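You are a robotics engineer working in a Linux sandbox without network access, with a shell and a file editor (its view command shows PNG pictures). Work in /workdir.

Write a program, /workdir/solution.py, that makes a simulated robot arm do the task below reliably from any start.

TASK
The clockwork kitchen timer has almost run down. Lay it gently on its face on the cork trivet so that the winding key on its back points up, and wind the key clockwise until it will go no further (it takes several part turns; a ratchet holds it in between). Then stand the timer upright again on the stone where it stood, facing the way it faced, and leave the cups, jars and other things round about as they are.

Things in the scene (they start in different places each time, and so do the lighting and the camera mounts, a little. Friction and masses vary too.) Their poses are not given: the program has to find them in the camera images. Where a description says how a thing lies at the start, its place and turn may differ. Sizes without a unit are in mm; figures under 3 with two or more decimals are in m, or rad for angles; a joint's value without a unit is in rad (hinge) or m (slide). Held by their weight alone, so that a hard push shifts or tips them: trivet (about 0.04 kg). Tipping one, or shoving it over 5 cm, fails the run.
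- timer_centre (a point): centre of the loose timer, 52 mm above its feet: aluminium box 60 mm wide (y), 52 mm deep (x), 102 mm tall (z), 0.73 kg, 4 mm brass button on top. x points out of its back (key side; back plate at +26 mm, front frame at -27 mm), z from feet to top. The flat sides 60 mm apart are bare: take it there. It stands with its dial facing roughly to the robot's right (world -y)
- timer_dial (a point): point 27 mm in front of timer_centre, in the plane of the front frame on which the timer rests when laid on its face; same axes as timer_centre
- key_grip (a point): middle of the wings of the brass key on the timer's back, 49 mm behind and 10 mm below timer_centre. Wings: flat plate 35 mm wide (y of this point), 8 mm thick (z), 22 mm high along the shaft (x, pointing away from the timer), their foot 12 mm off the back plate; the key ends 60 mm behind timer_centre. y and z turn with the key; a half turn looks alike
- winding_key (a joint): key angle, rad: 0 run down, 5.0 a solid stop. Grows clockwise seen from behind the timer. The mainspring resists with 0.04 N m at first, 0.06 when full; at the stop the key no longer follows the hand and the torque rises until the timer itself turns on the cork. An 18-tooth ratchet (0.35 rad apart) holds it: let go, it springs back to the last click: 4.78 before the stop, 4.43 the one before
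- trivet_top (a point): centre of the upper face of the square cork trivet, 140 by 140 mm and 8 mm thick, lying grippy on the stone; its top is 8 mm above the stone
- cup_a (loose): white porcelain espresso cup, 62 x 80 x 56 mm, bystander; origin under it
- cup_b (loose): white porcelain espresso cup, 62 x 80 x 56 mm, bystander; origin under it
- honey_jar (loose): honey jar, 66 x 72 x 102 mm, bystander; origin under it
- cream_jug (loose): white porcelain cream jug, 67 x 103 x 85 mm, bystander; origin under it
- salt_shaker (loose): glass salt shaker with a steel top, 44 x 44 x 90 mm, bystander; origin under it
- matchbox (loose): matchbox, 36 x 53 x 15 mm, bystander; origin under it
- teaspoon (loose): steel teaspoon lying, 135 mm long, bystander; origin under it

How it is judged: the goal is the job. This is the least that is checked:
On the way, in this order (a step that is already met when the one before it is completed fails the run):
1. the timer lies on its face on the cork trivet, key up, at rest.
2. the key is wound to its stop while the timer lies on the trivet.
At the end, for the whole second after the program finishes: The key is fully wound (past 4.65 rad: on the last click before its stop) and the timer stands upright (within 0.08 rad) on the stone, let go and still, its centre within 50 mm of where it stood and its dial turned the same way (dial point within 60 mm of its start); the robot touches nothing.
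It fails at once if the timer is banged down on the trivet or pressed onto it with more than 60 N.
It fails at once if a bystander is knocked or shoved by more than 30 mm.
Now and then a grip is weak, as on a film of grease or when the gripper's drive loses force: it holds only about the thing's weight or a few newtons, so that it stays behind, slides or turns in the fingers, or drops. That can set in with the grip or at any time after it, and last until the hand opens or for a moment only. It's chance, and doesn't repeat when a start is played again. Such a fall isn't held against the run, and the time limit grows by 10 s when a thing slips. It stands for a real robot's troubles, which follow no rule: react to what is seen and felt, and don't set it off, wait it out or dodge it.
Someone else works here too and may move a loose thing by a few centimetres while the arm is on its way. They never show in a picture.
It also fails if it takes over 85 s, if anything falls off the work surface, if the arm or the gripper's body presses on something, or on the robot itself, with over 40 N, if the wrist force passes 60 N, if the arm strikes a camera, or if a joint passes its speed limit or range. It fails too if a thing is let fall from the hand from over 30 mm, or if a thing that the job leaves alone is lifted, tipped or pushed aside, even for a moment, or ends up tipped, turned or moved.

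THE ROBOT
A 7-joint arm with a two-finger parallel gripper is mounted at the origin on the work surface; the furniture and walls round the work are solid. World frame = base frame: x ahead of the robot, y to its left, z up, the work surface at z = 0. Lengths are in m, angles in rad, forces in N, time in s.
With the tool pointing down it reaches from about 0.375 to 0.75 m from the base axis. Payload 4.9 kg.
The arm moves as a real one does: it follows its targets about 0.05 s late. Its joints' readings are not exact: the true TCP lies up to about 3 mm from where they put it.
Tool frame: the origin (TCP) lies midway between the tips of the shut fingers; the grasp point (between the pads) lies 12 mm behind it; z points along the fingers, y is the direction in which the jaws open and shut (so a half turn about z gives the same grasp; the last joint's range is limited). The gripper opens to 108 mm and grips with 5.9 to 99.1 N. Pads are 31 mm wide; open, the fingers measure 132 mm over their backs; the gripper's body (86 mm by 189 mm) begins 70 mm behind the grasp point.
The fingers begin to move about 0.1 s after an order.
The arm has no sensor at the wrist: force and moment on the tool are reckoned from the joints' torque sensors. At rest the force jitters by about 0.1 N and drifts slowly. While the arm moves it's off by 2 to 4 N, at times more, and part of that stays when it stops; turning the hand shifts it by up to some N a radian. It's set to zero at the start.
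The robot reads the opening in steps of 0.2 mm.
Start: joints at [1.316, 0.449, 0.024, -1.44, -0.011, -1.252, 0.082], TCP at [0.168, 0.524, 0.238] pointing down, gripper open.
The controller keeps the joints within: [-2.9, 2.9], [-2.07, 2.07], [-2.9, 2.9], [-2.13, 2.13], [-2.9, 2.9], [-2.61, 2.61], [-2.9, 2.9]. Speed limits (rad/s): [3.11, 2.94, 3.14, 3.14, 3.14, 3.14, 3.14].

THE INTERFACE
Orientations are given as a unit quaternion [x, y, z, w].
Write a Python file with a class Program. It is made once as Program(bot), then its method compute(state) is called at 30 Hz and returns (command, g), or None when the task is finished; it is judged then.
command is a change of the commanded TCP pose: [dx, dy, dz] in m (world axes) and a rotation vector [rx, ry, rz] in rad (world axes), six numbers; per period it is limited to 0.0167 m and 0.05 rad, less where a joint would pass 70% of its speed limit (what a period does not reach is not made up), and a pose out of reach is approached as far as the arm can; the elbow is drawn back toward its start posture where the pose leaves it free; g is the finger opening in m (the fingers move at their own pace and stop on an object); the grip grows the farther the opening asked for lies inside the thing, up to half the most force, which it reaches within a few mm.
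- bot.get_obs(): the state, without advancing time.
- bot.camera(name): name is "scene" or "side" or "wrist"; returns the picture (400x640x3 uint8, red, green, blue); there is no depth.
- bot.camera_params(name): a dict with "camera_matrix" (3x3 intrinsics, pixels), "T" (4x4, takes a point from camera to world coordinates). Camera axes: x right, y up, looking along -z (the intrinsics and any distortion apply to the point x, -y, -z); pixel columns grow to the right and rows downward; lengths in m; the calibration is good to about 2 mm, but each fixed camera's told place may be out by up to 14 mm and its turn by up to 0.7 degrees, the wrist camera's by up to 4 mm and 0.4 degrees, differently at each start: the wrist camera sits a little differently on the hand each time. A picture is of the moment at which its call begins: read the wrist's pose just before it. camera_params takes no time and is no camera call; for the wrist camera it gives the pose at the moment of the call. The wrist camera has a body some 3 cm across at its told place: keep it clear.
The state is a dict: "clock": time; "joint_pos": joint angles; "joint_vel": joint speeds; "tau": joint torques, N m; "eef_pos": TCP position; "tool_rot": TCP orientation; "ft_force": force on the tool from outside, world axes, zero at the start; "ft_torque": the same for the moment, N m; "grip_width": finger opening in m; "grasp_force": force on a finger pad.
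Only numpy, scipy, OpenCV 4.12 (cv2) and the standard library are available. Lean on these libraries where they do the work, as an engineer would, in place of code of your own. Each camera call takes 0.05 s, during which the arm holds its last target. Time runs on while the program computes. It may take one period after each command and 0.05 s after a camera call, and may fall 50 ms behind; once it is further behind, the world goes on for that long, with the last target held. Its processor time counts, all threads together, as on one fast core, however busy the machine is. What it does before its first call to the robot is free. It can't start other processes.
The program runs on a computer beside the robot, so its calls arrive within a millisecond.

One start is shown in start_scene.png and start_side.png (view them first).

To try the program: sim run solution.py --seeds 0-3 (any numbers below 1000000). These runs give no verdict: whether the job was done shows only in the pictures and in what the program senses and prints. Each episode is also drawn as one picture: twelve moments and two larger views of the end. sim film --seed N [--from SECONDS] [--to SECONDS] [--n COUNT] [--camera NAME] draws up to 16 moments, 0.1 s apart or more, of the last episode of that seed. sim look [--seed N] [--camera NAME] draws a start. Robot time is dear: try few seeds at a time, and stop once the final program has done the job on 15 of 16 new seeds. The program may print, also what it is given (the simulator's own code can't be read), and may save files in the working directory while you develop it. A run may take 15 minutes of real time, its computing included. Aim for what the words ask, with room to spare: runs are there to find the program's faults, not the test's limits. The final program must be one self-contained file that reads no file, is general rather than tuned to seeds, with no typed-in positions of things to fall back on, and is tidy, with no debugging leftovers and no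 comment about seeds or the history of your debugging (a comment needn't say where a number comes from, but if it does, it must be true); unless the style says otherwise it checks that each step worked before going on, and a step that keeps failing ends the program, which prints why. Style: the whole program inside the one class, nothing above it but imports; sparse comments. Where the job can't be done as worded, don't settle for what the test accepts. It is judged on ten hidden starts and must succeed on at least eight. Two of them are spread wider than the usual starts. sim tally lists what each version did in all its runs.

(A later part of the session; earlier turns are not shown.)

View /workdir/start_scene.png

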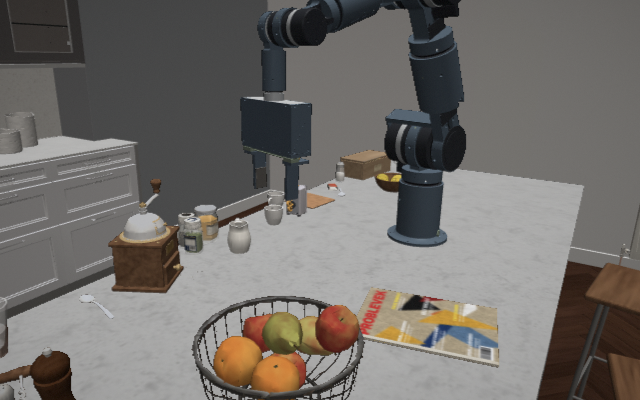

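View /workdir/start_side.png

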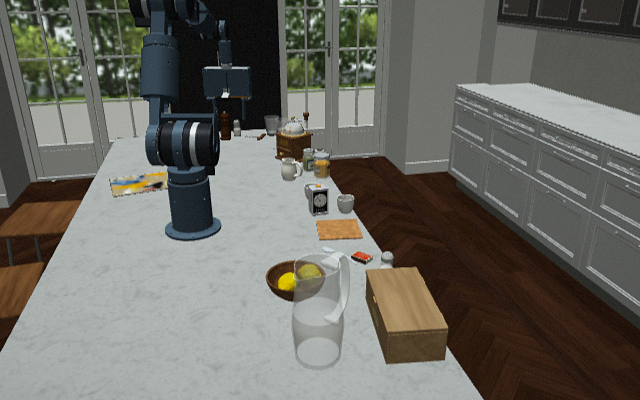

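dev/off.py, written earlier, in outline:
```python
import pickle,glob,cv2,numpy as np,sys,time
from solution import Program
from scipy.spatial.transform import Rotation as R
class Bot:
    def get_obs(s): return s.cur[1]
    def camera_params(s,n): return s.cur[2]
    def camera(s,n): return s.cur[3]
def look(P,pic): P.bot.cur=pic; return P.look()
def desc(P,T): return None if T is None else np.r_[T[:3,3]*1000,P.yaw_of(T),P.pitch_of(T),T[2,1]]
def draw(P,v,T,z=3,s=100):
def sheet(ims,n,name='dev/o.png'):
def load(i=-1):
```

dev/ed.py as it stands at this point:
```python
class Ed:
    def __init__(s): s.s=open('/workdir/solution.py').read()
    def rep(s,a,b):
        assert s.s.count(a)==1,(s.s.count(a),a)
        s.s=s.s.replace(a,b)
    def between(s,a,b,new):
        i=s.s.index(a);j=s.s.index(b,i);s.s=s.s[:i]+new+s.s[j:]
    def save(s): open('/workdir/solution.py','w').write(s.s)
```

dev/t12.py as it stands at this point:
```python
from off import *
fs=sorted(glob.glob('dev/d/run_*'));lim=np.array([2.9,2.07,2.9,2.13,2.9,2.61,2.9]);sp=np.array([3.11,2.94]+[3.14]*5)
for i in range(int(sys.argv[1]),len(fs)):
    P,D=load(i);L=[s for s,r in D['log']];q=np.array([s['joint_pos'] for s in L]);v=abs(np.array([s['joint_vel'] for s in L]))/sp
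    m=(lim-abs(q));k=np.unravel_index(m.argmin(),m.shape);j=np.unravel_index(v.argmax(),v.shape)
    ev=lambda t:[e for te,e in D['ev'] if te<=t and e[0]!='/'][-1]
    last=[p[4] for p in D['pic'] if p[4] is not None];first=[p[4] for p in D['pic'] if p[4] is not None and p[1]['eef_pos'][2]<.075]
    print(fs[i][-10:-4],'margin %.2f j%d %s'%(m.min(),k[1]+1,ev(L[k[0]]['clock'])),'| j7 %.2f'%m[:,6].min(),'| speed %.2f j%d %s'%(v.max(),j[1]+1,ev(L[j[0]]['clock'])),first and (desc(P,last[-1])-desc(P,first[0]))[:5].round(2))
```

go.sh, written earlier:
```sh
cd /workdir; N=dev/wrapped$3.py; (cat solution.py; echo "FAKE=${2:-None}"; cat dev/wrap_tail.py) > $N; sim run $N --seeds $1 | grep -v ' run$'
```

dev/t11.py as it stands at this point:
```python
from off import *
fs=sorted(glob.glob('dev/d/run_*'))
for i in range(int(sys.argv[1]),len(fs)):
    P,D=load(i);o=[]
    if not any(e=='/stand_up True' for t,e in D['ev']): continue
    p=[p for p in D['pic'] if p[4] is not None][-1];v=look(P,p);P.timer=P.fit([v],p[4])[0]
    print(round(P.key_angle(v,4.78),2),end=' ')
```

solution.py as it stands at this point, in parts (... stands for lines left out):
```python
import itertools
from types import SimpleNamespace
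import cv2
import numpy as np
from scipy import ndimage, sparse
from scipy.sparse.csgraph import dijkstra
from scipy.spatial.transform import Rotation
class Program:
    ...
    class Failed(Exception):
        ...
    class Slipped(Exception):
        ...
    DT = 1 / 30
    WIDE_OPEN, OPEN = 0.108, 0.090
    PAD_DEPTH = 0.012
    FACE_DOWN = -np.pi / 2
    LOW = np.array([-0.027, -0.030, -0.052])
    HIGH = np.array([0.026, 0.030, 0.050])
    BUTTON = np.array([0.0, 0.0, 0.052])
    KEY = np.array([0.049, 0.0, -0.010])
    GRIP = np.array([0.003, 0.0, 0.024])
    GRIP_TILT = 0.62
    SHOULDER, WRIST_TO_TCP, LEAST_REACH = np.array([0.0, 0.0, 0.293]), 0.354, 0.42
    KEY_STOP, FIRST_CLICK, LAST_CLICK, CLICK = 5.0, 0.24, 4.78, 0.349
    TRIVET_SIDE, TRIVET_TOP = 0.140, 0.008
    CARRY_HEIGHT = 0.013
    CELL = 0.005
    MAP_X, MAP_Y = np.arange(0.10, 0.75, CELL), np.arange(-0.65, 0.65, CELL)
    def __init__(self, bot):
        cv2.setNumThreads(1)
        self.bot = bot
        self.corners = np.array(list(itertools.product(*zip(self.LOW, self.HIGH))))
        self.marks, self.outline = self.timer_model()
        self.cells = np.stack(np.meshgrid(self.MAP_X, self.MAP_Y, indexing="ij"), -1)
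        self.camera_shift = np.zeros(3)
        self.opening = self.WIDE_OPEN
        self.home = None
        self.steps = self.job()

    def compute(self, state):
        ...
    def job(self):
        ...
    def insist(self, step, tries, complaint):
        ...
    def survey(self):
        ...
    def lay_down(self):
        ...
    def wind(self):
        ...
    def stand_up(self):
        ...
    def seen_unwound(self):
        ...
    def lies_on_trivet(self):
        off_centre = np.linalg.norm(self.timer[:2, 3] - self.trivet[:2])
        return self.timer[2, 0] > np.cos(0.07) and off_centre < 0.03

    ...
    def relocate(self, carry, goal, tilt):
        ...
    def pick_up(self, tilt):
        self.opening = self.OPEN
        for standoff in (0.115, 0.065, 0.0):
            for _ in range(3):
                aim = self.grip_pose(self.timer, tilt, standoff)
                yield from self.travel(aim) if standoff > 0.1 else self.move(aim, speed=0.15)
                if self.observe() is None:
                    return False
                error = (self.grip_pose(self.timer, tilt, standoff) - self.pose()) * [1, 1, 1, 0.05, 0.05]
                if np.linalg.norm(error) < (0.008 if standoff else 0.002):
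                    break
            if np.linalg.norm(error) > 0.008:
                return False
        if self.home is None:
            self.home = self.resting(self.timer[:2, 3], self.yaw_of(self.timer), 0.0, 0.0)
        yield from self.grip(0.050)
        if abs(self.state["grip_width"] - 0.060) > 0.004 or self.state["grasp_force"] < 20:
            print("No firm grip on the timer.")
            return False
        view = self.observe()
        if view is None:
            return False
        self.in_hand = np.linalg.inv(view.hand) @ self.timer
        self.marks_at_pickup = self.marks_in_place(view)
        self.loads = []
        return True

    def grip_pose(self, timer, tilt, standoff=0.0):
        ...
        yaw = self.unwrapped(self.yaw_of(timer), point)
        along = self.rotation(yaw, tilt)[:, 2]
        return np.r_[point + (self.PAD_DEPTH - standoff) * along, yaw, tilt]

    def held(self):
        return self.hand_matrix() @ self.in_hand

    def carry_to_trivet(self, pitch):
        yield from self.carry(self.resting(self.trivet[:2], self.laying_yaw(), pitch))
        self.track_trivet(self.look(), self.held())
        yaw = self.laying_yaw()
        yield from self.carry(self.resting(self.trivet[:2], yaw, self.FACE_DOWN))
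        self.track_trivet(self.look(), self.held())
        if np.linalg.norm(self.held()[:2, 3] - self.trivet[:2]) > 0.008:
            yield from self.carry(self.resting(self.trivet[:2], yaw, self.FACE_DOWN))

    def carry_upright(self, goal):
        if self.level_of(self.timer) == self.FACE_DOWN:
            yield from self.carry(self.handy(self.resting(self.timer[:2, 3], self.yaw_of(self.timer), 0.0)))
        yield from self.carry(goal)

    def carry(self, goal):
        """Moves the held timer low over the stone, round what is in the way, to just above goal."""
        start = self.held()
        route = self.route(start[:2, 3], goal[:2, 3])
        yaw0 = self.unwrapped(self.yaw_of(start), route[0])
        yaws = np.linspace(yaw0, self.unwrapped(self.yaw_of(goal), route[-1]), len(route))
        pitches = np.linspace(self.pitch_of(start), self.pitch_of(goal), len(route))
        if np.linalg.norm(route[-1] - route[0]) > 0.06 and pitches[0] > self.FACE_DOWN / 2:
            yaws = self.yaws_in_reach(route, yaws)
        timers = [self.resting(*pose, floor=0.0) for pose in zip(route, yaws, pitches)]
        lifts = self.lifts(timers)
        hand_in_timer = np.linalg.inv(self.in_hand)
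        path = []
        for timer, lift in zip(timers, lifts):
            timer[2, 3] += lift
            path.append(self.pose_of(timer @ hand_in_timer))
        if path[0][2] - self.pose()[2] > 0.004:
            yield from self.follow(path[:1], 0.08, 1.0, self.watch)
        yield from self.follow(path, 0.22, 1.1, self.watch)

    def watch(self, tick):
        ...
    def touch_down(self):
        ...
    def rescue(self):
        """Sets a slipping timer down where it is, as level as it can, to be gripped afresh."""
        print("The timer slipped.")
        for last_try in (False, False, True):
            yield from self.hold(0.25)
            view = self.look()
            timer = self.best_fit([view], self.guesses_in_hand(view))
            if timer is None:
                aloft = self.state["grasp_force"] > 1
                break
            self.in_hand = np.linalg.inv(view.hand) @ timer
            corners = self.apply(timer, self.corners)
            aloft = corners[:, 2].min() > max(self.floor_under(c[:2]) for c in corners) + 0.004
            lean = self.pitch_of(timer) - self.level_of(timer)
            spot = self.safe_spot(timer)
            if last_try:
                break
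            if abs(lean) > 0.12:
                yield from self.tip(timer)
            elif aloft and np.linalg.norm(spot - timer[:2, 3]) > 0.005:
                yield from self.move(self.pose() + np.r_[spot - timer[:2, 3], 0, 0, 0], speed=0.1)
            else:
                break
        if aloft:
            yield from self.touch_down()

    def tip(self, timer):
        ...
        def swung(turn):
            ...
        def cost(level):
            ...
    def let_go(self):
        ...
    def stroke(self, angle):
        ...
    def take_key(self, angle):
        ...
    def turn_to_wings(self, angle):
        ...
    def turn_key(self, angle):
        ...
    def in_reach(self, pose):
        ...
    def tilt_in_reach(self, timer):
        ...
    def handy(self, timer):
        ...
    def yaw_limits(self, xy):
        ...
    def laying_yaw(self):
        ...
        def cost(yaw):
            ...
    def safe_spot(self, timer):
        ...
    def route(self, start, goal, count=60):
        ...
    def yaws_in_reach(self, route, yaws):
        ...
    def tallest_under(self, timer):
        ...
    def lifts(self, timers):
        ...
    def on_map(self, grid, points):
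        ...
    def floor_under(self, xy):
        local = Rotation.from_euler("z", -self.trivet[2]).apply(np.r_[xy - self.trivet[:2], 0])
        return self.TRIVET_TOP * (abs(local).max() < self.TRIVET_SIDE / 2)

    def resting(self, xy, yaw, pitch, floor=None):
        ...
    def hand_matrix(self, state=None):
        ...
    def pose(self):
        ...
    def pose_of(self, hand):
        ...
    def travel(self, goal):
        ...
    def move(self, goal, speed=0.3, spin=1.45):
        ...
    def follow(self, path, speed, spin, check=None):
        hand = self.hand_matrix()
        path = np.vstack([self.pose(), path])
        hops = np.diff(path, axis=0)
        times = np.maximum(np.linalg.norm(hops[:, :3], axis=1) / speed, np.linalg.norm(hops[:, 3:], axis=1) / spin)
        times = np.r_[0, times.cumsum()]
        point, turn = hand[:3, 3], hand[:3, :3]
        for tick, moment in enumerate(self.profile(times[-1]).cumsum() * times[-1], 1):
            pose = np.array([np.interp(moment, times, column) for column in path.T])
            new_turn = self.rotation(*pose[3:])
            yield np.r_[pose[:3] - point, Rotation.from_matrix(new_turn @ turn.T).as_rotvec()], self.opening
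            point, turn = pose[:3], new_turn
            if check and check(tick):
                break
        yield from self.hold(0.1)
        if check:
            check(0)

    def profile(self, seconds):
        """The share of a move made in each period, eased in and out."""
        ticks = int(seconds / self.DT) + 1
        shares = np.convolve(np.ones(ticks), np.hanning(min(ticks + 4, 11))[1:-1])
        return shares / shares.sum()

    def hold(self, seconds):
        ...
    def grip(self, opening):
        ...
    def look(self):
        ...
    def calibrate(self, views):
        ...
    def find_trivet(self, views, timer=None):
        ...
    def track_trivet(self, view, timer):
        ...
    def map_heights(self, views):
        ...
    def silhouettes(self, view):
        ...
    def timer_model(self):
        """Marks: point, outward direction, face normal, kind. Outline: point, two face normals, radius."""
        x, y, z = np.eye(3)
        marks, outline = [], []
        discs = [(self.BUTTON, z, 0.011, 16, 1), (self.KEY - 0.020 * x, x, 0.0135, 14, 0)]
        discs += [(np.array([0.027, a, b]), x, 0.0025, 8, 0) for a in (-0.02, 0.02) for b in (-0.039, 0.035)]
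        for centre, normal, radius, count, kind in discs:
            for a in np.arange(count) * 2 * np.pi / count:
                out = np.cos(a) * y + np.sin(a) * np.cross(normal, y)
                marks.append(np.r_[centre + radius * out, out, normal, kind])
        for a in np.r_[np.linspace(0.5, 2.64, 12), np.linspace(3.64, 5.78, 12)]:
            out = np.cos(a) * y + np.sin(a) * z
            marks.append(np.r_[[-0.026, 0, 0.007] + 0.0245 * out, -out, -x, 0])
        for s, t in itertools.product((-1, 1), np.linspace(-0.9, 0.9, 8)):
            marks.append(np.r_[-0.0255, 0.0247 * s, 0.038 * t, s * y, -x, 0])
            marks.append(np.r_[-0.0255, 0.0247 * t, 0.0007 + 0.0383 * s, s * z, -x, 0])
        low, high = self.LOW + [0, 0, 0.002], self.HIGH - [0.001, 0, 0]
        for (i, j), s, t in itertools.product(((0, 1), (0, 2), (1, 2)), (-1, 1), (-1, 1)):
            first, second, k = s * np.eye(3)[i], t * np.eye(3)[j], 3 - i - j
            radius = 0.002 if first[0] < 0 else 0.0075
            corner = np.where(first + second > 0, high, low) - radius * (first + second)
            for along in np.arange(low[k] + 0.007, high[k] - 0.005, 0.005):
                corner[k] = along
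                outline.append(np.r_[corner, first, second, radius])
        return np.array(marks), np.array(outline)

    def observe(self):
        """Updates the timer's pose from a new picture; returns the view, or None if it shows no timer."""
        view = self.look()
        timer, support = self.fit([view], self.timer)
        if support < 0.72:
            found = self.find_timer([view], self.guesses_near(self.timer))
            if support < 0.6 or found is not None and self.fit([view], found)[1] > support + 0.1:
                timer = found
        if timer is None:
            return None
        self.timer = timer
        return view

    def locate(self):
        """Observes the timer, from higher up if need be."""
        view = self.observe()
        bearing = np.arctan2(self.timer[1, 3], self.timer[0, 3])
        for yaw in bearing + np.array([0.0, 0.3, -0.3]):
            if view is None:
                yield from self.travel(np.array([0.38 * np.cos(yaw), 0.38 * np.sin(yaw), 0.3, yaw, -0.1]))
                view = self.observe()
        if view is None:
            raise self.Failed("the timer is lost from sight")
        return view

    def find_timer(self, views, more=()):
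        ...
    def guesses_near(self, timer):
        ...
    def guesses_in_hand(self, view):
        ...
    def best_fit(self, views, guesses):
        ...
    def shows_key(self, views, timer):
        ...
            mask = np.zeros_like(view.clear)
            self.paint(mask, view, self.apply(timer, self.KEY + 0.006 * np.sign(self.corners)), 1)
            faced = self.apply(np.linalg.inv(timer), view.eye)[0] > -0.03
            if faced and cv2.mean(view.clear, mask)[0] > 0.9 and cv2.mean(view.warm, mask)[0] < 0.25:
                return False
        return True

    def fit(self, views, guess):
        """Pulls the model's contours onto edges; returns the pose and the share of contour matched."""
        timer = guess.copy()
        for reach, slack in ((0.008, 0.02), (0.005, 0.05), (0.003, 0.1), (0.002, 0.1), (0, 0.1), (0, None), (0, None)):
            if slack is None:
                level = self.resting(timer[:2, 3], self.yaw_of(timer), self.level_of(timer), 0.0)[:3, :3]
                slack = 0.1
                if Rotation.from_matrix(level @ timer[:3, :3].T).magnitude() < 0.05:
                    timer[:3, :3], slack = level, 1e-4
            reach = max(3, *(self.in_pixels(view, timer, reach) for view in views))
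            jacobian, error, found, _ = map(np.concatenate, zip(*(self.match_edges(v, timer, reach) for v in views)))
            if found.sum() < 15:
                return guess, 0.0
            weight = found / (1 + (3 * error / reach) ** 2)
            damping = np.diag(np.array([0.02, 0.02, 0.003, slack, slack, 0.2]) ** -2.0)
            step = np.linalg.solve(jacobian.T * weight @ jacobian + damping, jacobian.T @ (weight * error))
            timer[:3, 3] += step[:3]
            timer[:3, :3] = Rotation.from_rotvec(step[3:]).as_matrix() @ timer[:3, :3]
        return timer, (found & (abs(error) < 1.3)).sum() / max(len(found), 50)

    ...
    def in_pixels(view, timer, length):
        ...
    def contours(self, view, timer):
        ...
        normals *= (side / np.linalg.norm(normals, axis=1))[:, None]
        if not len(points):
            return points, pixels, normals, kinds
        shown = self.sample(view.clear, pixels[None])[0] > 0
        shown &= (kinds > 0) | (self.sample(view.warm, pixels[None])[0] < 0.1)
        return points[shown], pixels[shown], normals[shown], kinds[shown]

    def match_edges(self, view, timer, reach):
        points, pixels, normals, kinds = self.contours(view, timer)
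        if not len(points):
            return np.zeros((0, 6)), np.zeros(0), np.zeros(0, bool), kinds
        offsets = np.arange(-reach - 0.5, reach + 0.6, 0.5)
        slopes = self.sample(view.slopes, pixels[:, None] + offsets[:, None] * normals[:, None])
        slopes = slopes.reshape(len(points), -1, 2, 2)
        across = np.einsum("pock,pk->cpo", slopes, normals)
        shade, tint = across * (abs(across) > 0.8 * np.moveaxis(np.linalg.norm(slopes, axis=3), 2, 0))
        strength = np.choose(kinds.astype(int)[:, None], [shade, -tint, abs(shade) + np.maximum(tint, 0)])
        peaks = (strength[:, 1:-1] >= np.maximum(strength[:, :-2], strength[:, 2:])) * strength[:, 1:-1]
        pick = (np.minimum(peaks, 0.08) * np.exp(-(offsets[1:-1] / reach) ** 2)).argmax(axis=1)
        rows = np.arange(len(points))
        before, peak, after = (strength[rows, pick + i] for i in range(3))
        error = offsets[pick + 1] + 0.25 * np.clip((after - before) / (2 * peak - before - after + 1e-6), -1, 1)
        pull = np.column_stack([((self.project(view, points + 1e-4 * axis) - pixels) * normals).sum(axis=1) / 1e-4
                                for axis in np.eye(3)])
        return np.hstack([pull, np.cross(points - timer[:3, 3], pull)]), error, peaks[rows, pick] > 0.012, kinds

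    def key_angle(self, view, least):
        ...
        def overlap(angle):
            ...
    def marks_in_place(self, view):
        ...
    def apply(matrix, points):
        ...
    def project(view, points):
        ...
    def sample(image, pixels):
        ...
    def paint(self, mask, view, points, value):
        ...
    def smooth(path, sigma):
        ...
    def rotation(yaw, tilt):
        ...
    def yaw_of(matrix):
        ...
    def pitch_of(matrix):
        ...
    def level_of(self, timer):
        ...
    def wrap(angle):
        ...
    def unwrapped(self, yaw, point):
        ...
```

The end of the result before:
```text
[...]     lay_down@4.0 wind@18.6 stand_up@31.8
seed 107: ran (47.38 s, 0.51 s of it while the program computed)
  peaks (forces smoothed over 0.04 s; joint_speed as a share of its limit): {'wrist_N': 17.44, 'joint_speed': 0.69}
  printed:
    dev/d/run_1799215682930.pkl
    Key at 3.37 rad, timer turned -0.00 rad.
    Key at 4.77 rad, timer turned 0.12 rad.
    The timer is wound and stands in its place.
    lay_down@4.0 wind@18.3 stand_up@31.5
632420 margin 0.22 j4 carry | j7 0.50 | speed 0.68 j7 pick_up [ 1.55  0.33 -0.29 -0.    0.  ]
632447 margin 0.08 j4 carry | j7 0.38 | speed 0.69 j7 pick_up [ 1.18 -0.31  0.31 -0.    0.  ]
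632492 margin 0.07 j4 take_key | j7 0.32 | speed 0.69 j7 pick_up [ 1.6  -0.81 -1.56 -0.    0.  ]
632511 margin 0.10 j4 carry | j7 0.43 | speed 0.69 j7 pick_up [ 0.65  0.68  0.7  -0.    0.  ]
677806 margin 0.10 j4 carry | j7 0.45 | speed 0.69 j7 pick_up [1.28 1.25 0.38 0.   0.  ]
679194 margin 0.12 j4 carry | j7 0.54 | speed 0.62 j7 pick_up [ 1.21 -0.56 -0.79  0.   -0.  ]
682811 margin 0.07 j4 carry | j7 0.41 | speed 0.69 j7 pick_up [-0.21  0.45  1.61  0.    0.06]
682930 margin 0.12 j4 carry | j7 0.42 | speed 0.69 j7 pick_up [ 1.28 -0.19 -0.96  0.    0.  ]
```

```bash
cd /workdir; cat > dev/t14.py <<'E'
from off import *
o=[]
for n,a,b in eval(sys.argv[1]):
  P,D=load(n);print(desc(P,P.timer),[(round(t,1),e) for t,e in D['ev'] if a<t<b])
  for p in D['pic']:
    if p[4] is not None and a<p[1]['clock']<b:
        v=look(P,p);print(round(p[1]['clock'],1),desc(P,p[4]),round(P.fit([v],p[4])[1],2),p[1]['eef_pos'],p[1]['joint_pos'][3]);o.append(draw(P,v,p[4],1.9,125))
sheet(o,4,'dev/o1.png')
E
python3 dev/t14.py "[('632492',3,11),('682811',3,9),('682811',44,50)]"
```

View /workdir/dev/o1.png

```text
[354.585 252.482  45.824   2.039   0.     -0.   ] [(4.0, '/survey '), (4.0, 'lay_down'), (4.0, 'pick_up'), (7.4, '/pick_up False'), (7.4, 'let_go'), (8.6, '/let_go '), (8.6, '/lay_down False'), (8.6, 'lay_down'), (8.6, 'pick_up')]
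6.8 [354.008 249.864  46.235   2.03   -0.056   0.006] 0.78 [0.325 0.309 0.152] -1.778658826914349
7.1 [354.576 249.194  44.806   2.033  -0.055   0.002] 0.87 [0.333 0.298 0.165] -1.795360356966765
7.4 [353.964 250.123  45.869   2.032  -0.063   0.008] 0.84 [0.325 0.303 0.149] -1.7932175026513721
8.6 [355.236 248.846  44.421   2.024  -0.     -0.   ] 0.71 [0.299 0.355 0.244] -1.5435185312867383
9.3 [355.41  247.957  45.751   2.03   -0.     -0.   ] 0.8 [0.328 0.305 0.151] -1.7192922697372146
10.1 [355.001 248.755  47.876   2.032  -0.      0.   ] 0.86 [0.341 0.279 0.114] -1.8025541888089627
10.9 [354.799 249.058  49.113   2.037  -0.      0.   ] 0.9 [0.357 0.245 0.061] -1.8840795341253176
[420.745 221.153  52.224   2.158  -0.      0.   ] [(4.0, '/survey '), (4.0, 'lay_down'), (4.0, 'pick_up')]
6.9 [415.243 219.006  48.769   2.177  -0.067   0.01 ] 0.76 [0.385 0.274 0.158] -1.841480093271533
7.4 [416.186 217.909  47.552   2.177  -0.063   0.014] 0.76 [0.387 0.262 0.166] -1.8749408013249844
8.2 [415.541 218.574  49.39    2.157  -0.061   0.01 ] 0.71 [0.398 0.244 0.113] -1.9241886175802578
[420.745 221.153  52.224   2.158  -0.      0.   ] [(44.5, '/touch_down '), (44.5, 'let_go'), (46.0, '/let_go '), (46.0, '/stand_up True')]
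46.0 [415.381 219.034  51.698   2.14   -0.      0.   ] 0.91 [0.384 0.269 0.154] -1.77166040117122
```

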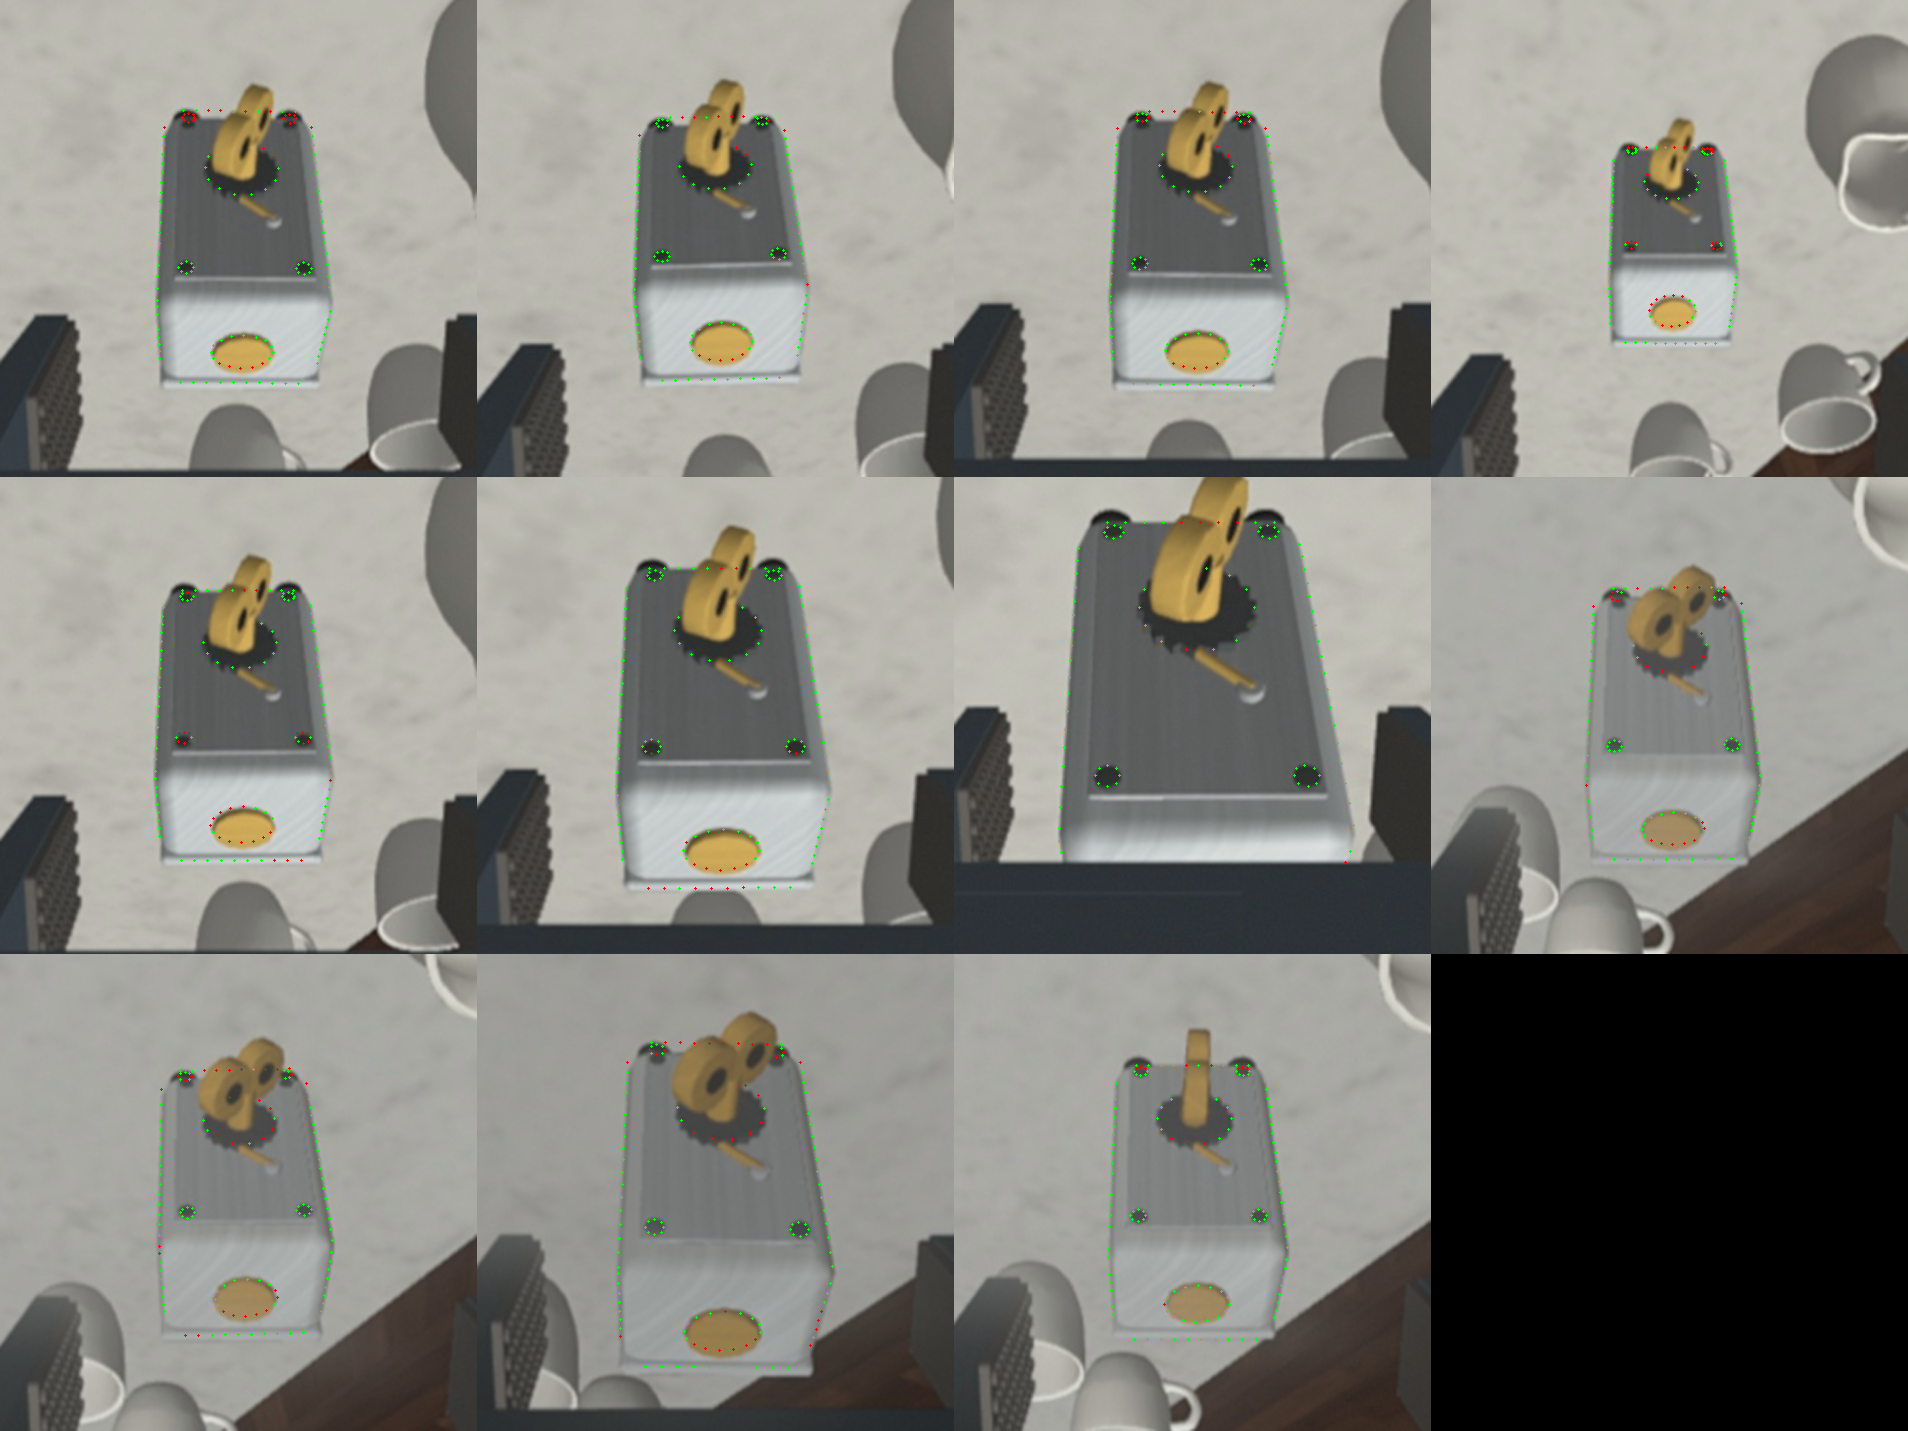

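```bash
cd /workdir; python3 - <<'E'
import sys;sys.path.insert(0,'dev')
from ed import Ed
e=Ed();rep=e.rep
rep("        timer, support = self.fit([view], self.timer)\n","        timer, support = self.refit(view, self.timer)\n")
rep("""            if support < 0.6 or found is not None and self.fit([view], found)[1] > support + 0.1:
                timer = found
        if timer is None:
            return None
""","""            if found is not None:
                found, better = self.refit(view, found)
                if better > support + 0.1 or support < 0.6:
                    timer, support = found, better
        if support < 0.6:
            return None
""")
rep("    def locate(self):",'''    def refit(self, view, guess):
        """Fits from several distances, and takes the timer for level unless a tilt fits clearly better."""
        level = self.resting(guess[:2, 3], self.yaw_of(guess), self.level_of(guess))
        level[2, 3] = guess[2, 3]
        fits = []
        for farther in (0.0, -0.02, 0.02):
            start = level.copy()
            start[:3, 3] += farther * (level[:3, 3] - view.eye)
            fits.append(self.fit([view], start, may_tilt=False))
        free, support = self.fit([view], guess)
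        tilted = max(free[2, 0], free[2, 2]) < 0.9999
        return max(fits + [(free, support - 0.08 * tilted)], key=lambda fit: fit[1])

    def locate(self):''')
rep("def fit(self, views, guess):","def fit(self, views, guess, may_tilt=True):")
rep("            if slack is None:\n","            if not may_tilt:\n                slack = 1e-4\n            elif slack is None:\n")
rep("""        ticks = int(seconds / self.DT) + 1
        shares = np.convolve(np.ones(ticks), np.hanning(min(ticks + 4, 11))[1:-1])
""","""        shares = np.convolve(np.ones(int(seconds / self.DT) + 1), np.hanning(11)[1:-1])
""")
rep("""        yield from self.hold(0.1)
        if check:""","""        for _ in range(8):
            yield from self.hold(self.DT)
            if abs(self.state["joint_vel"]).max() < 0.025:
                break
        if check:""")
e.save()
E
cat > dev/t15.py <<'E'
from off import *
fs=sorted(glob.glob('dev/d/run_*'))
for i in range(int(sys.argv[1]),len(fs)):
    P,D=load(i);S=[];prev=P.timer;tl=0;t=time.time();dz=[]
    for p in D['pic']:
        if p[4] is not None:
            v=look(P,p);T,s=P.refit(v,prev if np.abs(prev-p[4]).max()<.1 and np.abs(prev-p[4])[:3,3].max()<.012 else p[4]);S.append(s);prev=T;tl+=max(T[2,0],T[2,2])<.9999
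            dz.append(1000*(T[2,3]-P.resting(T[:2,3],0,P.level_of(T))[2,3]))
    if S: print(fs[i][-10:-4],np.sort(S)[:3].round(2),'tilted',tl,'dz',np.round([min(dz),np.median(dz),max(dz)],1),round((time.time()-t)/len(S),3))
E
python3 dev/t15.py 9
```

```text
726743 [0.88 0.91 0.91] tilted 0 dz [-1.6 -1.1  0.1] 0.02
726748 [0.8  0.84 0.92] tilted 0 dz [-1.9 -0.5  0.5] 0.019
726831 [0.84 0.85 0.86] tilted 0 dz [-3.2 -2.3 -1.6] 0.018
726960 [0.92 0.92 0.92] tilted 0 dz [-4.2 -3.4 -2.1] 0.018
827932 [0.8  0.83 0.84] tilted 0 dz [-1.6 -0.4  0.5] 0.018
827936 [0.89 0.92 0.92] tilted 0 dz [-0.   0.7  1.9] 0.018
828079 [0.92 0.92 0.93] tilted 0 dz [-4.  -3.  -2.2] 0.018
828086 [0.91 0.92 0.92] tilted 0 dz [-3.6 -2.8 -2.2] 0.018
907556 [0.88 0.89 0.89] tilted 0 dz [-0.5  0.2  1.9] 0.018
963108 [0.91 0.92 0.93] tilted 0 dz [-1.3 -0.9  0.2] 0.019
008817 [0.82 0.83 0.84] tilted 0 dz [-1.5 -0.2  1.2] 0.018
055266 [0.81 0.86 0.88] tilted 0 dz [-2.  -0.8  0.8] 0.019
282040 [0.89 0.91 0.91] tilted 0 dz [0.1 0.9 2.2] 0.018
325196 [0.84 0.86 0.88] tilted 0 dz [-2.3  0.2  1.2] 0.018
392228 [0.67 0.71 0.73] tilted 0 dz [-10.2  -0.5   0.8] 0.018
435028 [0.79 0.86 0.89] tilted 0 dz [-4.1 -1.3 -0. ] 0.019
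488315 [0.84 0.89 0.89] tilted 0 dz [-3.2 -0.4  0.9] 0.018
544881 [0.67 0.67 0.71] tilted 0 dz [-10.1  -1.    0.9] 0.018
632420 [0.88 0.88 0.88] tilted 0 dz [-3.4 -1.5 -0.1] 0.018
632447 [0.88 0.88 0.89] tilted 0 dz [-3.3 -1.2 -0.3] 0.018
632492 [0.81 0.84 0.88] tilted 0 dz [-5.8 -3.7 -2.6] 0.018
632511 [0.85 0.88 0.89] tilted 0 dz [-4.5 -3.2 -0.8] 0.018
677806 [0.85 0.88 0.88] tilted 0 dz [-1.9 -0.9 -0.2] 0.019
679194 [0.83 0.84 0.86] tilted 0 dz [-2.4 -1.3  0. ] 0.018
682811 [0.79 0.83 0.84] tilted 0 dz [-0.8 -0.3  0.9] 0.018
682930 [0.87 0.87 0.89] tilted 0 dz [-4.6 -2.6 -1.6] 0.019
```

```bash
cd /workdir; python3 - <<'E'
import sys;sys.path.insert(0,'dev')
from ed import Ed
e=Ed();rep=e.rep
rep("        self.home = None\n","        self.stone_height = 0.0\n        self.home = None\n")
rep("            self.home = self.resting(self.timer[:2, 3], self.yaw_of(self.timer), 0.0, 0.0)\n",
"""            self.stone_height = np.clip(self.timer[2, 3] + self.LOW[2], -0.004, 0.004)
            self.home = self.resting(self.timer[:2, 3], self.yaw_of(self.timer), 0.0)
""")
rep("self.resting(*pose, floor=0.0)","self.resting(*pose, floor=self.stone_height)")
rep("return self.TRIVET_TOP * (abs(local)","return self.stone_height + self.TRIVET_TOP * (abs(local)")
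rep("for c in corners) + 0.004","for c in corners) + 0.003")
e.save()
E
bash dev/go.sh 102 "(1,5.6,0.1,'t',0.0008)" a; bash dev/go.sh 106 "(2,5.0,99,'t',4.0)" a; cd /workdir; python3 dev/t12.py 36; awk 'length>120' solution.py; sed -n 335,580p solution.py
```

```text
seed 102: ran (46.42 s, 0.85 s of it while the program computed)
  peaks (forces smoothed over 0.04 s; joint_speed as a share of its limit): {'wrist_N': 22.76, 'joint_speed': 0.69}; upsets: ['trivet was moved 26 mm at 12.4 s']
  printed:
    dev/d/run_1799215799855.pkl
    The timer slipped.
    Key at 3.73 rad, timer turned -0.00 rad.
    Key at 4.77 rad, timer turned 0.12 rad.
    The timer is wound and stands in its place.
    lay_down@4.7 rescue@15.8 wind@17.8 stand_up@31.1
seed 102 drawn, picture: /workdir/pics/film_52_102.png
seed 106: ran (53.9 s, 0.82 s of it while the program computed)
  peaks (forces smoothed over 0.04 s; joint_speed as a share of its limit): {'wrist_N': 16.87, 'joint_speed': 0.69}
  printed:
    dev/d/run_1799215842617.pkl
    Key at 3.73 rad, timer turned 0.00 rad.
    Key at 4.79 rad, timer turned 0.15 rad.
    The timer slipped.
    The timer is wound and stands in its place.
    lay_down@4.7 wind@18.9 stand_up@32.5 rescue@44.0 /stand_up False@46.1 stand_up@46.1
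seed 106 drawn, picture: /workdir/pics/film_53_106.png
799855 margin 0.08 j4 take_key | j7 0.36 | speed 0.69 j7 pick_up [ 0.7   0.25 -0.47  0.   -0.  ]
842617 margin 0.08 j4 carry | j7 0.42 | speed 0.69 j7 pick_up [-1.14  0.03 -0.01  0.    0.  ]
            if confirmed and abs(turn) < 0.1 and np.linalg.norm(key - pose[:3]) < 0.07:
                break
        else:
            raise self.Failed("the hand cannot be lined up with the key")
        self.opening = 0.03
        grip = np.r_[key - [0, 0, self.PAD_DEPTH - 0.002], pose[3] + turn, 0.0]
        yield from self.move(grip, speed=0.12)
        yield from self.move(grip, speed=0.02)
        return angle

    def turn_to_wings(self, angle):
        """The least turn of the hand that lines it up with the wings and leaves room for a stroke."""
        wings = self.yaw_of(self.timer) + np.pi / 2 - angle
        turns = self.wrap(2 * (wings - self.pose()[3])) / 2 + np.pi * np.arange(-2, 3)
        joint = self.state["joint_pos"][6] - turns
        lacking = np.maximum(0, joint + self.stroke(angle) - 2.7) + np.maximum(0, -2.7 - joint)
        return turns[np.argmin(abs(turns) + 15 * lacking)]

    def turn_key(self, angle):
        """One part turn, pressing lightly so that the cork keeps the timer from following."""
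        rest = self.state["ft_force"][2]
        yield from self.grip(0.006)
        turn = min(self.stroke(angle), 2.8 - self.state["joint_pos"][6])
        # The key is eased back onto its click: let fly, it can jump the ratchet.
        reached = min(angle + turn, self.KEY_STOP)
        back = (reached - self.LAST_CLICK) % self.CLICK
        sunk = 0.0
        pause = np.zeros(4)
        for step in np.r_[pause, pause, turn * self.profile(turn / 1.3), pause, -back * self.profile(0.3), pause]:
            if abs(self.state["grip_width"] - 0.008) > 0.004:
                print("No firm grip on the key.")
                break
            sink = min(np.clip(1e-5 * (10 + rest - self.state["ft_force"][2]), -2e-4, 2e-4), 0.003 - sunk)
            sunk += sink
            yield np.array([0, 0, -sink, 0, 0, -step]), self.opening
        self.opening = 0.07
        yield from self.hold(0.4)
        yield from self.move(self.pose() + [0, 0, 0.065, 0, 0], speed=0.2)

    # ---- planning

    def in_reach(self, pose):
        wrist = pose[:3] - self.WRIST_TO_TCP * self.rotation(*pose[3:])[:, 2] - self.SHOULDER
        twist = self.wrap(pose[3] - np.arctan2(wrist[1], wrist[0]))
        # The wrist is offset sideways, so a hand leaning to the left needs more distance.
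        extra = 0.04 * max(0, np.sin(pose[4]) * np.sin(twist))
        return np.linalg.norm(wrist) > self.LEAST_REACH + extra and abs(twist) < 2.75

    def tilt_in_reach(self, timer):
        """The usual grip tilt or, where the hand would lean too near the base, one with the hand steeper."""
        steeper = -0.1 if self.level_of(timer) == 0 else 0.1
        for tilt in self.GRIP_TILT + steeper * np.arange(11):
            if abs(timer[2, 1]) < 0.4 and self.in_reach(self.grip_pose(timer, tilt)):
                return tilt
        raise self.Failed("the timer lies so that the hand cannot take it by its sides")

    def handy(self, timer):
        """The timer upright at the same place, turned no more than the usual grip needs."""
        xy = timer[:2, 3]
        yaw = self.unwrapped(self.yaw_of(timer), xy)
        if not self.in_reach(self.grip_pose(self.resting(xy, yaw, 0.0), self.GRIP_TILT)):
            yaw = np.clip(yaw, *self.yaw_limits(xy))
        return self.resting(xy, yaw, 0.0)

    def yaw_limits(self, xy):
        """Near the base the hand has to lean outward, or the elbow would fold too far."""
        radius, bearing = np.hypot(*xy.T), np.arctan2(*xy.T[::-1])
        lean = (self.WRIST_TO_TCP + self.PAD_DEPTH) * np.sin(self.GRIP_TILT)
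        cosine = ((self.LEAST_REACH + 0.03) ** 2 - radius ** 2 - lean ** 2) / (2 * radius * lean)
        most = np.arccos(np.clip(cosine, -0.8, 1))
        return bearing - most, bearing + most

    def laying_yaw(self):
        """The timer's yaw on the trivet that leaves the leaning hand most room and stays in reach."""
        xy = self.trivet[:2]
        across = np.arctan2(xy[1], xy[0]) + np.pi / 2
        back, side = np.meshgrid(np.arange(0.05, 0.22, 0.01), np.arange(-0.12, 0.121, 0.01))
        underside = 0.025 + np.where(back > 0.104, 0.71, -1.4) * (back - 0.104)
        points = np.stack([0 * back, side, back], -1)

        def cost(yaw):
            spots = self.apply(self.resting(xy, yaw, self.FACE_DOWN), points)
            clash = np.maximum(0, self.on_map(self.heights, spots) - underside).sum()
            grips = [self.grip_pose(self.resting(xy, yaw + drag, self.FACE_DOWN), self.GRIP_TILT) for drag in (0, -0.3)]
            grips.append(self.grip_pose(self.resting(xy, yaw, 0.0), self.GRIP_TILT))
            return clash + 0.2 * abs(yaw - across - 0.1) + 100 * sum(not self.in_reach(grip) for grip in grips)

        return min(across + np.arange(-0.4, 0.61, 0.1), key=cost)

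    def safe_spot(self, timer):
        """The nearest place where the timer rests wholly on bare stone or on the trivet."""
        rim = np.linalg.norm(self.cells - self.trivet[:2], axis=-1)
        room = ndimage.distance_transform_edt(self.heights == 0) * self.CELL
        spots = self.cells[(rim < 0.025) | (rim > 0.13) & (room > 0.05)]
        return spots[np.linalg.norm(spots - timer[:2, 3], axis=1).argmin()]

    def route(self, start, goal, count=60):
        if np.linalg.norm(goal - start) < 0.06:
            return np.linspace(start, goal, count)
        cells = self.cells[::2, ::2]
        room = ndimage.distance_transform_edt(self.heights == 0)[::2, ::2] * self.CELL
        radius = np.linalg.norm(cells, axis=-1)
        cost = 1 + 60 * np.maximum(0, 1 - room / 0.10) ** 2 + 2000 * np.maximum(0, 0.24 - radius)
        index = np.arange(cost.size).reshape(cost.shape)
        links = [(index[1:], index[:-1], 1), (index[:, 1:], index[:, :-1], 1),
                 (index[1:, 1:], index[:-1, :-1], 2 ** 0.5), (index[1:, :-1], index[:-1, 1:], 2 ** 0.5)]
        a, b, length = np.hstack([np.broadcast_arrays(i.ravel(), j.ravel(), d) for i, j, d in links])
        a, b, cost, cells = a.astype(int), b.astype(int), cost.ravel(), cells.reshape(-1, 2)
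        graph = sparse.csr_matrix((length * (cost[a] + cost[b]), (a, b)), (cost.size, cost.size))
        node, last = (np.linalg.norm(cells - p, axis=1).argmin() for p in (start, goal))
        towards = dijkstra(graph, directed=False, indices=last, return_predecessors=True)[1]
        points = [start]
        while towards[node] != last:
            node = towards[node]
            points.append(cells[node])
        points = np.array(points + [goal])
        along = np.r_[0, np.linalg.norm(np.diff(points, axis=0), axis=1).cumsum()]
        even = np.linspace(0, along[-1], count)
        return self.smooth(np.column_stack([np.interp(even, along, p) for p in points.T]), 3)

    def yaws_in_reach(self, route, yaws):
        change = np.clip(yaws, *self.yaw_limits(route)) - yaws
        ramp = np.linspace(0, 1, len(yaws))
        change -= change[0] * np.maximum(0, 1 - 6 * ramp) + change[-1] * np.maximum(0, 6 * ramp - 5)
        return yaws + self.smooth(change, 2)

    def tallest_under(self, timer):
        x, y, z = np.meshgrid(np.linspace(-0.037, 0.037, 9), np.linspace(-0.04, 0.04, 9), np.linspace(-0.056, 0.056, 9))
        key = self.KEY + [[0.02, -0.02, 0], [0.02, 0, 0], [0.02, 0.02, 0], [0, -0.025, 0], [0, 0.025, 0]]
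        body = np.vstack([np.column_stack([x.ravel(), y.ravel(), z.ravel()]), key])
        return self.on_map(self.heights, self.apply(timer, body)).max()

    def lifts(self, timers):
        tallest = np.array([self.tallest_under(timer) for timer in timers])
        near_trivet = np.array([np.linalg.norm(t[:2, 3] - self.trivet[:2]) < 0.18 for t in timers])
        need = np.where(tallest > 0, tallest + 0.025, self.CARRY_HEIGHT + self.TRIVET_TOP * near_trivet)
        return ndimage.uniform_filter1d(ndimage.maximum_filter1d(need, 13), 9)

    def on_map(self, grid, points):
        index = (points[..., :2] - self.cells[0, 0]) / self.CELL
        return ndimage.map_coordinates(grid, np.moveaxis(index, -1, 0), order=0)

    def floor_under(self, xy):
        local = Rotation.from_euler("z", -self.trivet[2]).apply(np.r_[xy - self.trivet[:2], 0])
        return self.stone_height + self.TRIVET_TOP * (abs(local).max() < self.TRIVET_SIDE / 2)

    def resting(self, xy, yaw, pitch, floor=None):
        timer = np.eye(4)
        timer[:3, :3] = Rotation.from_euler("ZY", [yaw, pitch]).as_matrix()
        floor = self.floor_under(xy) if floor is None else floor
        timer[:3, 3] = *xy, floor - (self.corners @ timer[2, :3]).min()
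        return timer

    # ---- motion

    def hand_matrix(self, state=None):
        state = state or self.state
        hand = np.eye(4)
        hand[:3, :3] = Rotation.from_quat(state["tool_rot"]).as_matrix()
        hand[:3, 3] = state["eef_pos"]
        return hand

    def pose(self):
        pose = self.pose_of(self.hand_matrix())
        joints = self.state["joint_pos"]
        rough = joints[0] - joints[6]
        pose[3] = rough + self.wrap(pose[3] - rough)
        return pose

    def pose_of(self, hand):
        upright = hand @ np.diag([1, -1, -1, 1])
        yaw = self.unwrapped(self.yaw_of(upright), hand[:3, 3])
        return np.r_[hand[:3, 3], yaw, self.pitch_of(upright)]

    def travel(self, goal):
        """A free move that stays above everything on the stone."""
        start = self.pose()
        path = np.linspace(start, goal, 20)
        if abs(goal[3] - start[3]) > 1:
            path[:, 3] = np.interp(np.arange(20), [0, 16], [start[3], goal[3]])
            path[:, 4] = np.interp(np.arange(20), [0, 3, 14, 19], [start[4], 0, 0, goal[4]])
        if np.linalg.norm(goal[:2] - start[:2]) > 0.04:
            path[1:-1, 2] = np.maximum(path[1:-1, 2], 0.135)
        yield from self.follow(self.smooth(path, 1.5), 0.42, 1.35)

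    def move(self, goal, speed=0.3, spin=1.45):
        yield from self.follow([goal], speed, spin)

    def follow(self, path, speed, spin, check=None):
        hand = self.hand_matrix()
        path = np.vstack([self.pose(), path])
        hops = np.diff(path, axis=0)
        times = np.maximum(np.linalg.norm(hops[:, :3], axis=1) / speed, np.linalg.norm(hops[:, 3:], axis=1) / spin)
        times = np.r_[0, times.cumsum()]
        point, turn = hand[:3, 3], hand[:3, :3]
        for tick, moment in enumerate(self.profile(times[-1]).cumsum() * times[-1], 1):
            pose = np.array([np.interp(moment, times, column) for column in path.T])
            new_turn = self.rotation(*pose[3:])
            yield np.r_[pose[:3] - point, Rotation.from_matrix(new_turn @ turn.T).as_rotvec()], self.opening
            point, turn = pose[:3], new_turn
            if check and check(tick):
                break
        for _ in range(8):
            yield from self.hold(self.DT)
            if abs(self.state["joint_vel"]).max() < 0.025:
                break
        if check:
            check(0)

    def profile(self, seconds):
        """The share of a move made in each period, eased in and out."""
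        shares = np.convolve(np.ones(int(seconds / self.DT) + 1), np.hanning(11)[1:-1])
        return shares / shares.sum()

    def hold(self, seconds):
        for _ in range(round(seconds / self.DT)):
            yield np.zeros(6), self.opening

    def grip(self, opening):
        self.opening = opening
        yield from self.hold(0.2)
        for _ in range(20):
            width = self.state["grip_width"]
            yield from self.hold(0.067)
            if abs(self.state["grip_width"] - width) < 0.0005:
                break

    # ---- pictures

    def look(self):
        state = self.bot.get_obs()
        camera = self.bot.camera_params("wrist")
        image = self.bot.camera("wrist")
        axes = camera["T"][:3, :3] * [1, -1, -1]
        view = SimpleNamespace(image=image, matrix=camera["camera_matrix"], axes=axes,
                               eye=camera["T"][:3, 3] + axes @ self.camera_shift,
                               hand=self.hand_matrix(state), width=state["grip_width"])
        view.clear = np.ones(view.image.shape[:2], np.uint8)
        view.clear[300:] = 0
        half = view.width / 2
        for side in (-1, 1):
            for x, outer, tip in ((0.019, 0.016, 0.003), (0.026, 0.060, -0.058)):
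                box = itertools.product((-x, x), (side * (half - 0.002), side * (half + outer)), (tip, -0.085))
                self.paint(view.clear, view, self.apply(view.hand, np.array(list(box))), 0)
        colour = cv2.GaussianBlur(image / np.float32(np.percentile(image[:300:6, ::6, 1], 65)), (0, 0), 0.8)
        view.hue, view.tint, view.value = cv2.split(cv2.cvtColor(colour, cv2.COLOR_RGB2HSV))
```

```bash
cd /workdir; python3 - <<'E'
import sys;sys.path.insert(0,'dev')
from ed import Ed
e=Ed();rep=e.rep
e.between("    def carry_to_trivet(","    def carry_upright(",'''    def carry_to_trivet(self, pitch):
        """Carries the timer there and turns it face down, following the trivet if it has been moved."""
        yield from self.carry(self.resting(self.laying_spot(), self.laying_yaw(), pitch))
        self.track_trivet(self.look(), self.held())
        yaw = self.laying_yaw()
        yield from self.carry(self.resting(self.laying_spot(), yaw, self.FACE_DOWN))
        self.track_trivet(self.look(), self.held())
        if np.linalg.norm(self.held()[:2, 3] - self.laying_spot()) > 0.008:
            yield from self.carry(self.resting(self.laying_spot(), yaw, self.FACE_DOWN))

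''')
rep("    def laying_yaw(self):",'''    def laying_spot(self):
        """The middle of the trivet, or a little farther out if that is too near the base for winding."""
        radius = np.linalg.norm(self.trivet[:2])
        return self.trivet[:2] * (1 + np.clip(0.415 - radius, 0, 0.022) / radius)

    def laying_yaw(self):''')
rep("        xy = self.trivet[:2]\n        across","        xy = self.laying_spot()\n        across")
rep("off_centre < 0.03\n","off_centre < 0.035\n")
rep("        underside = 0.025","        # The underside of the gripper's body at each distance behind the timer, less a margin.\n        underside = 0.025")
rep('"""Marks: point, outward direction, face normal, kind. Outline: point, two face normals, radius."""',
'''"""Points on the timer's contours.

        A mark is a point, the direction out of the mark, its face's normal and its kind (0 dark, 1 brass).
        An outline point is a point inside a rounded edge, the normals of its two faces and the radius.
        """''')
rep("    def route(self, start, goal, count=60):\n",'    def route(self, start, goal, count=60):\n        """A path over the stone that keeps well away from other things and from the base."""\n')
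rep("    def match_edges(self, view, timer, reach):\n",'    def match_edges(self, view, timer, reach):\n        """For each visible contour point: its Jacobian, the offset of its edge, whether found, its kind."""\n')
e.save()
E
sim run solution.py --seeds 200-207 | grep -v "printed:"
```

```text
seed 200: ran (48.59 s, 0.61 s of it while the program computed)
  peaks (forces smoothed over 0.04 s; joint_speed as a share of its limit): {'wrist_N': 15.01, 'joint_speed': 0.68}
    Key at 3.73 rad, timer turned 0.00 rad.
    Key at 4.77 rad, timer turned 0.11 rad.
    The timer is wound and stands in its place.
seed 201: ran (45.67 s, 0.62 s of it while the program computed)
  peaks (forces smoothed over 0.04 s; joint_speed as a share of its limit): {'wrist_N': 15.99, 'joint_speed': 0.69}
    Key at 3.73 rad, timer turned -0.00 rad.
    Key at 4.77 rad, timer turned 0.12 rad.
    The timer is wound and stands in its place.
seed 202: ran (50.74 s, 0.66 s of it while the program computed)
  peaks (forces smoothed over 0.04 s; joint_speed as a share of its limit): {'wrist_N': 15.17, 'joint_speed': 0.69}
    Key at 3.37 rad, timer turned -0.00 rad.
    Key at 4.77 rad, timer turned 0.11 rad.
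    The timer is wound and stands in its place.
seed 203: ran (46.98 s, 0.61 s of it while the program computed)
  peaks (forces smoothed over 0.04 s; joint_speed as a share of its limit): {'wrist_N': 17.05, 'joint_speed': 0.69}; upsets: ['trivet was moved 23 mm at 11.7 s']
    Key at 3.37 rad, timer turned -0.00 rad.
    Key at 4.78 rad, timer turned 0.12 rad.
    The timer is wound and stands in its place.
seed 204: ran (48.68 s, 0.59 s of it while the program computed)
  peaks (forces smoothed over 0.04 s; joint_speed as a share of its limit): {'wrist_N': 15.03, 'joint_speed': 0.69}
    Key at 3.38 rad, timer turned -0.00 rad.
    Key at 4.77 rad, timer turned 0.13 rad.
    The timer is wound and stands in its place.
seed 205: ran (50.66 s, 0.57 s of it while the program computed)
  peaks (forces smoothed over 0.04 s; joint_speed as a share of its limit): {'wrist_N': 15.7, 'joint_speed': 0.69}; upsets: ['trivet was moved 21 mm at 12.9 s']
    Key at 3.37 rad, timer turned -0.00 rad.
    Key at 4.77 rad, timer turned 0.14 rad.
    The timer is wound and stands in its place.
seed 206: ran (46.68 s, 0.57 s of it while the program computed)
  peaks (forces smoothed over 0.04 s; joint_speed as a share of its limit): {'wrist_N': 15.78, 'joint_speed': 0.68}; upsets: ['trivet was moved 22 mm at 12.0 s']
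    Key at 3.72 rad, timer turned 0.00 rad.
    Key at 4.77 rad, timer turned 0.11 rad.
    The timer is wound and stands in its place.
seed 207: ran (48.53 s, 0.53 s of it while the program computed)
  peaks (forces smoothed over 0.04 s; joint_speed as a share of its limit): {'wrist_N': 15.88, 'joint_speed': 0.69}; upsets: ['trivet was moved 16 mm at 12.3 s']
    Key at 3.74 rad, timer turned -0.00 rad.
    Key at 4.77 rad, timer turned 0.15 rad.
    The timer is wound and stands in its place.
seed 200 drawn, picture: /workdir/pics/film_61_200.png
seed 201 drawn, picture: /workdir/pics/film_61_201.png
seed 202 drawn, picture: /workdir/pics/film_61_202.png
seed 203 drawn, picture: /workdir/pics/film_61_203.png
seed 204 drawn, picture: /workdir/pics/film_61_204.png
seed 205 drawn, picture: /workdir/pics/film_61_205.png
seed 206 drawn, picture: /workdir/pics/film_61_206.png
seed 207 drawn, picture: /workdir/pics/film_61_207.png
8 run
```

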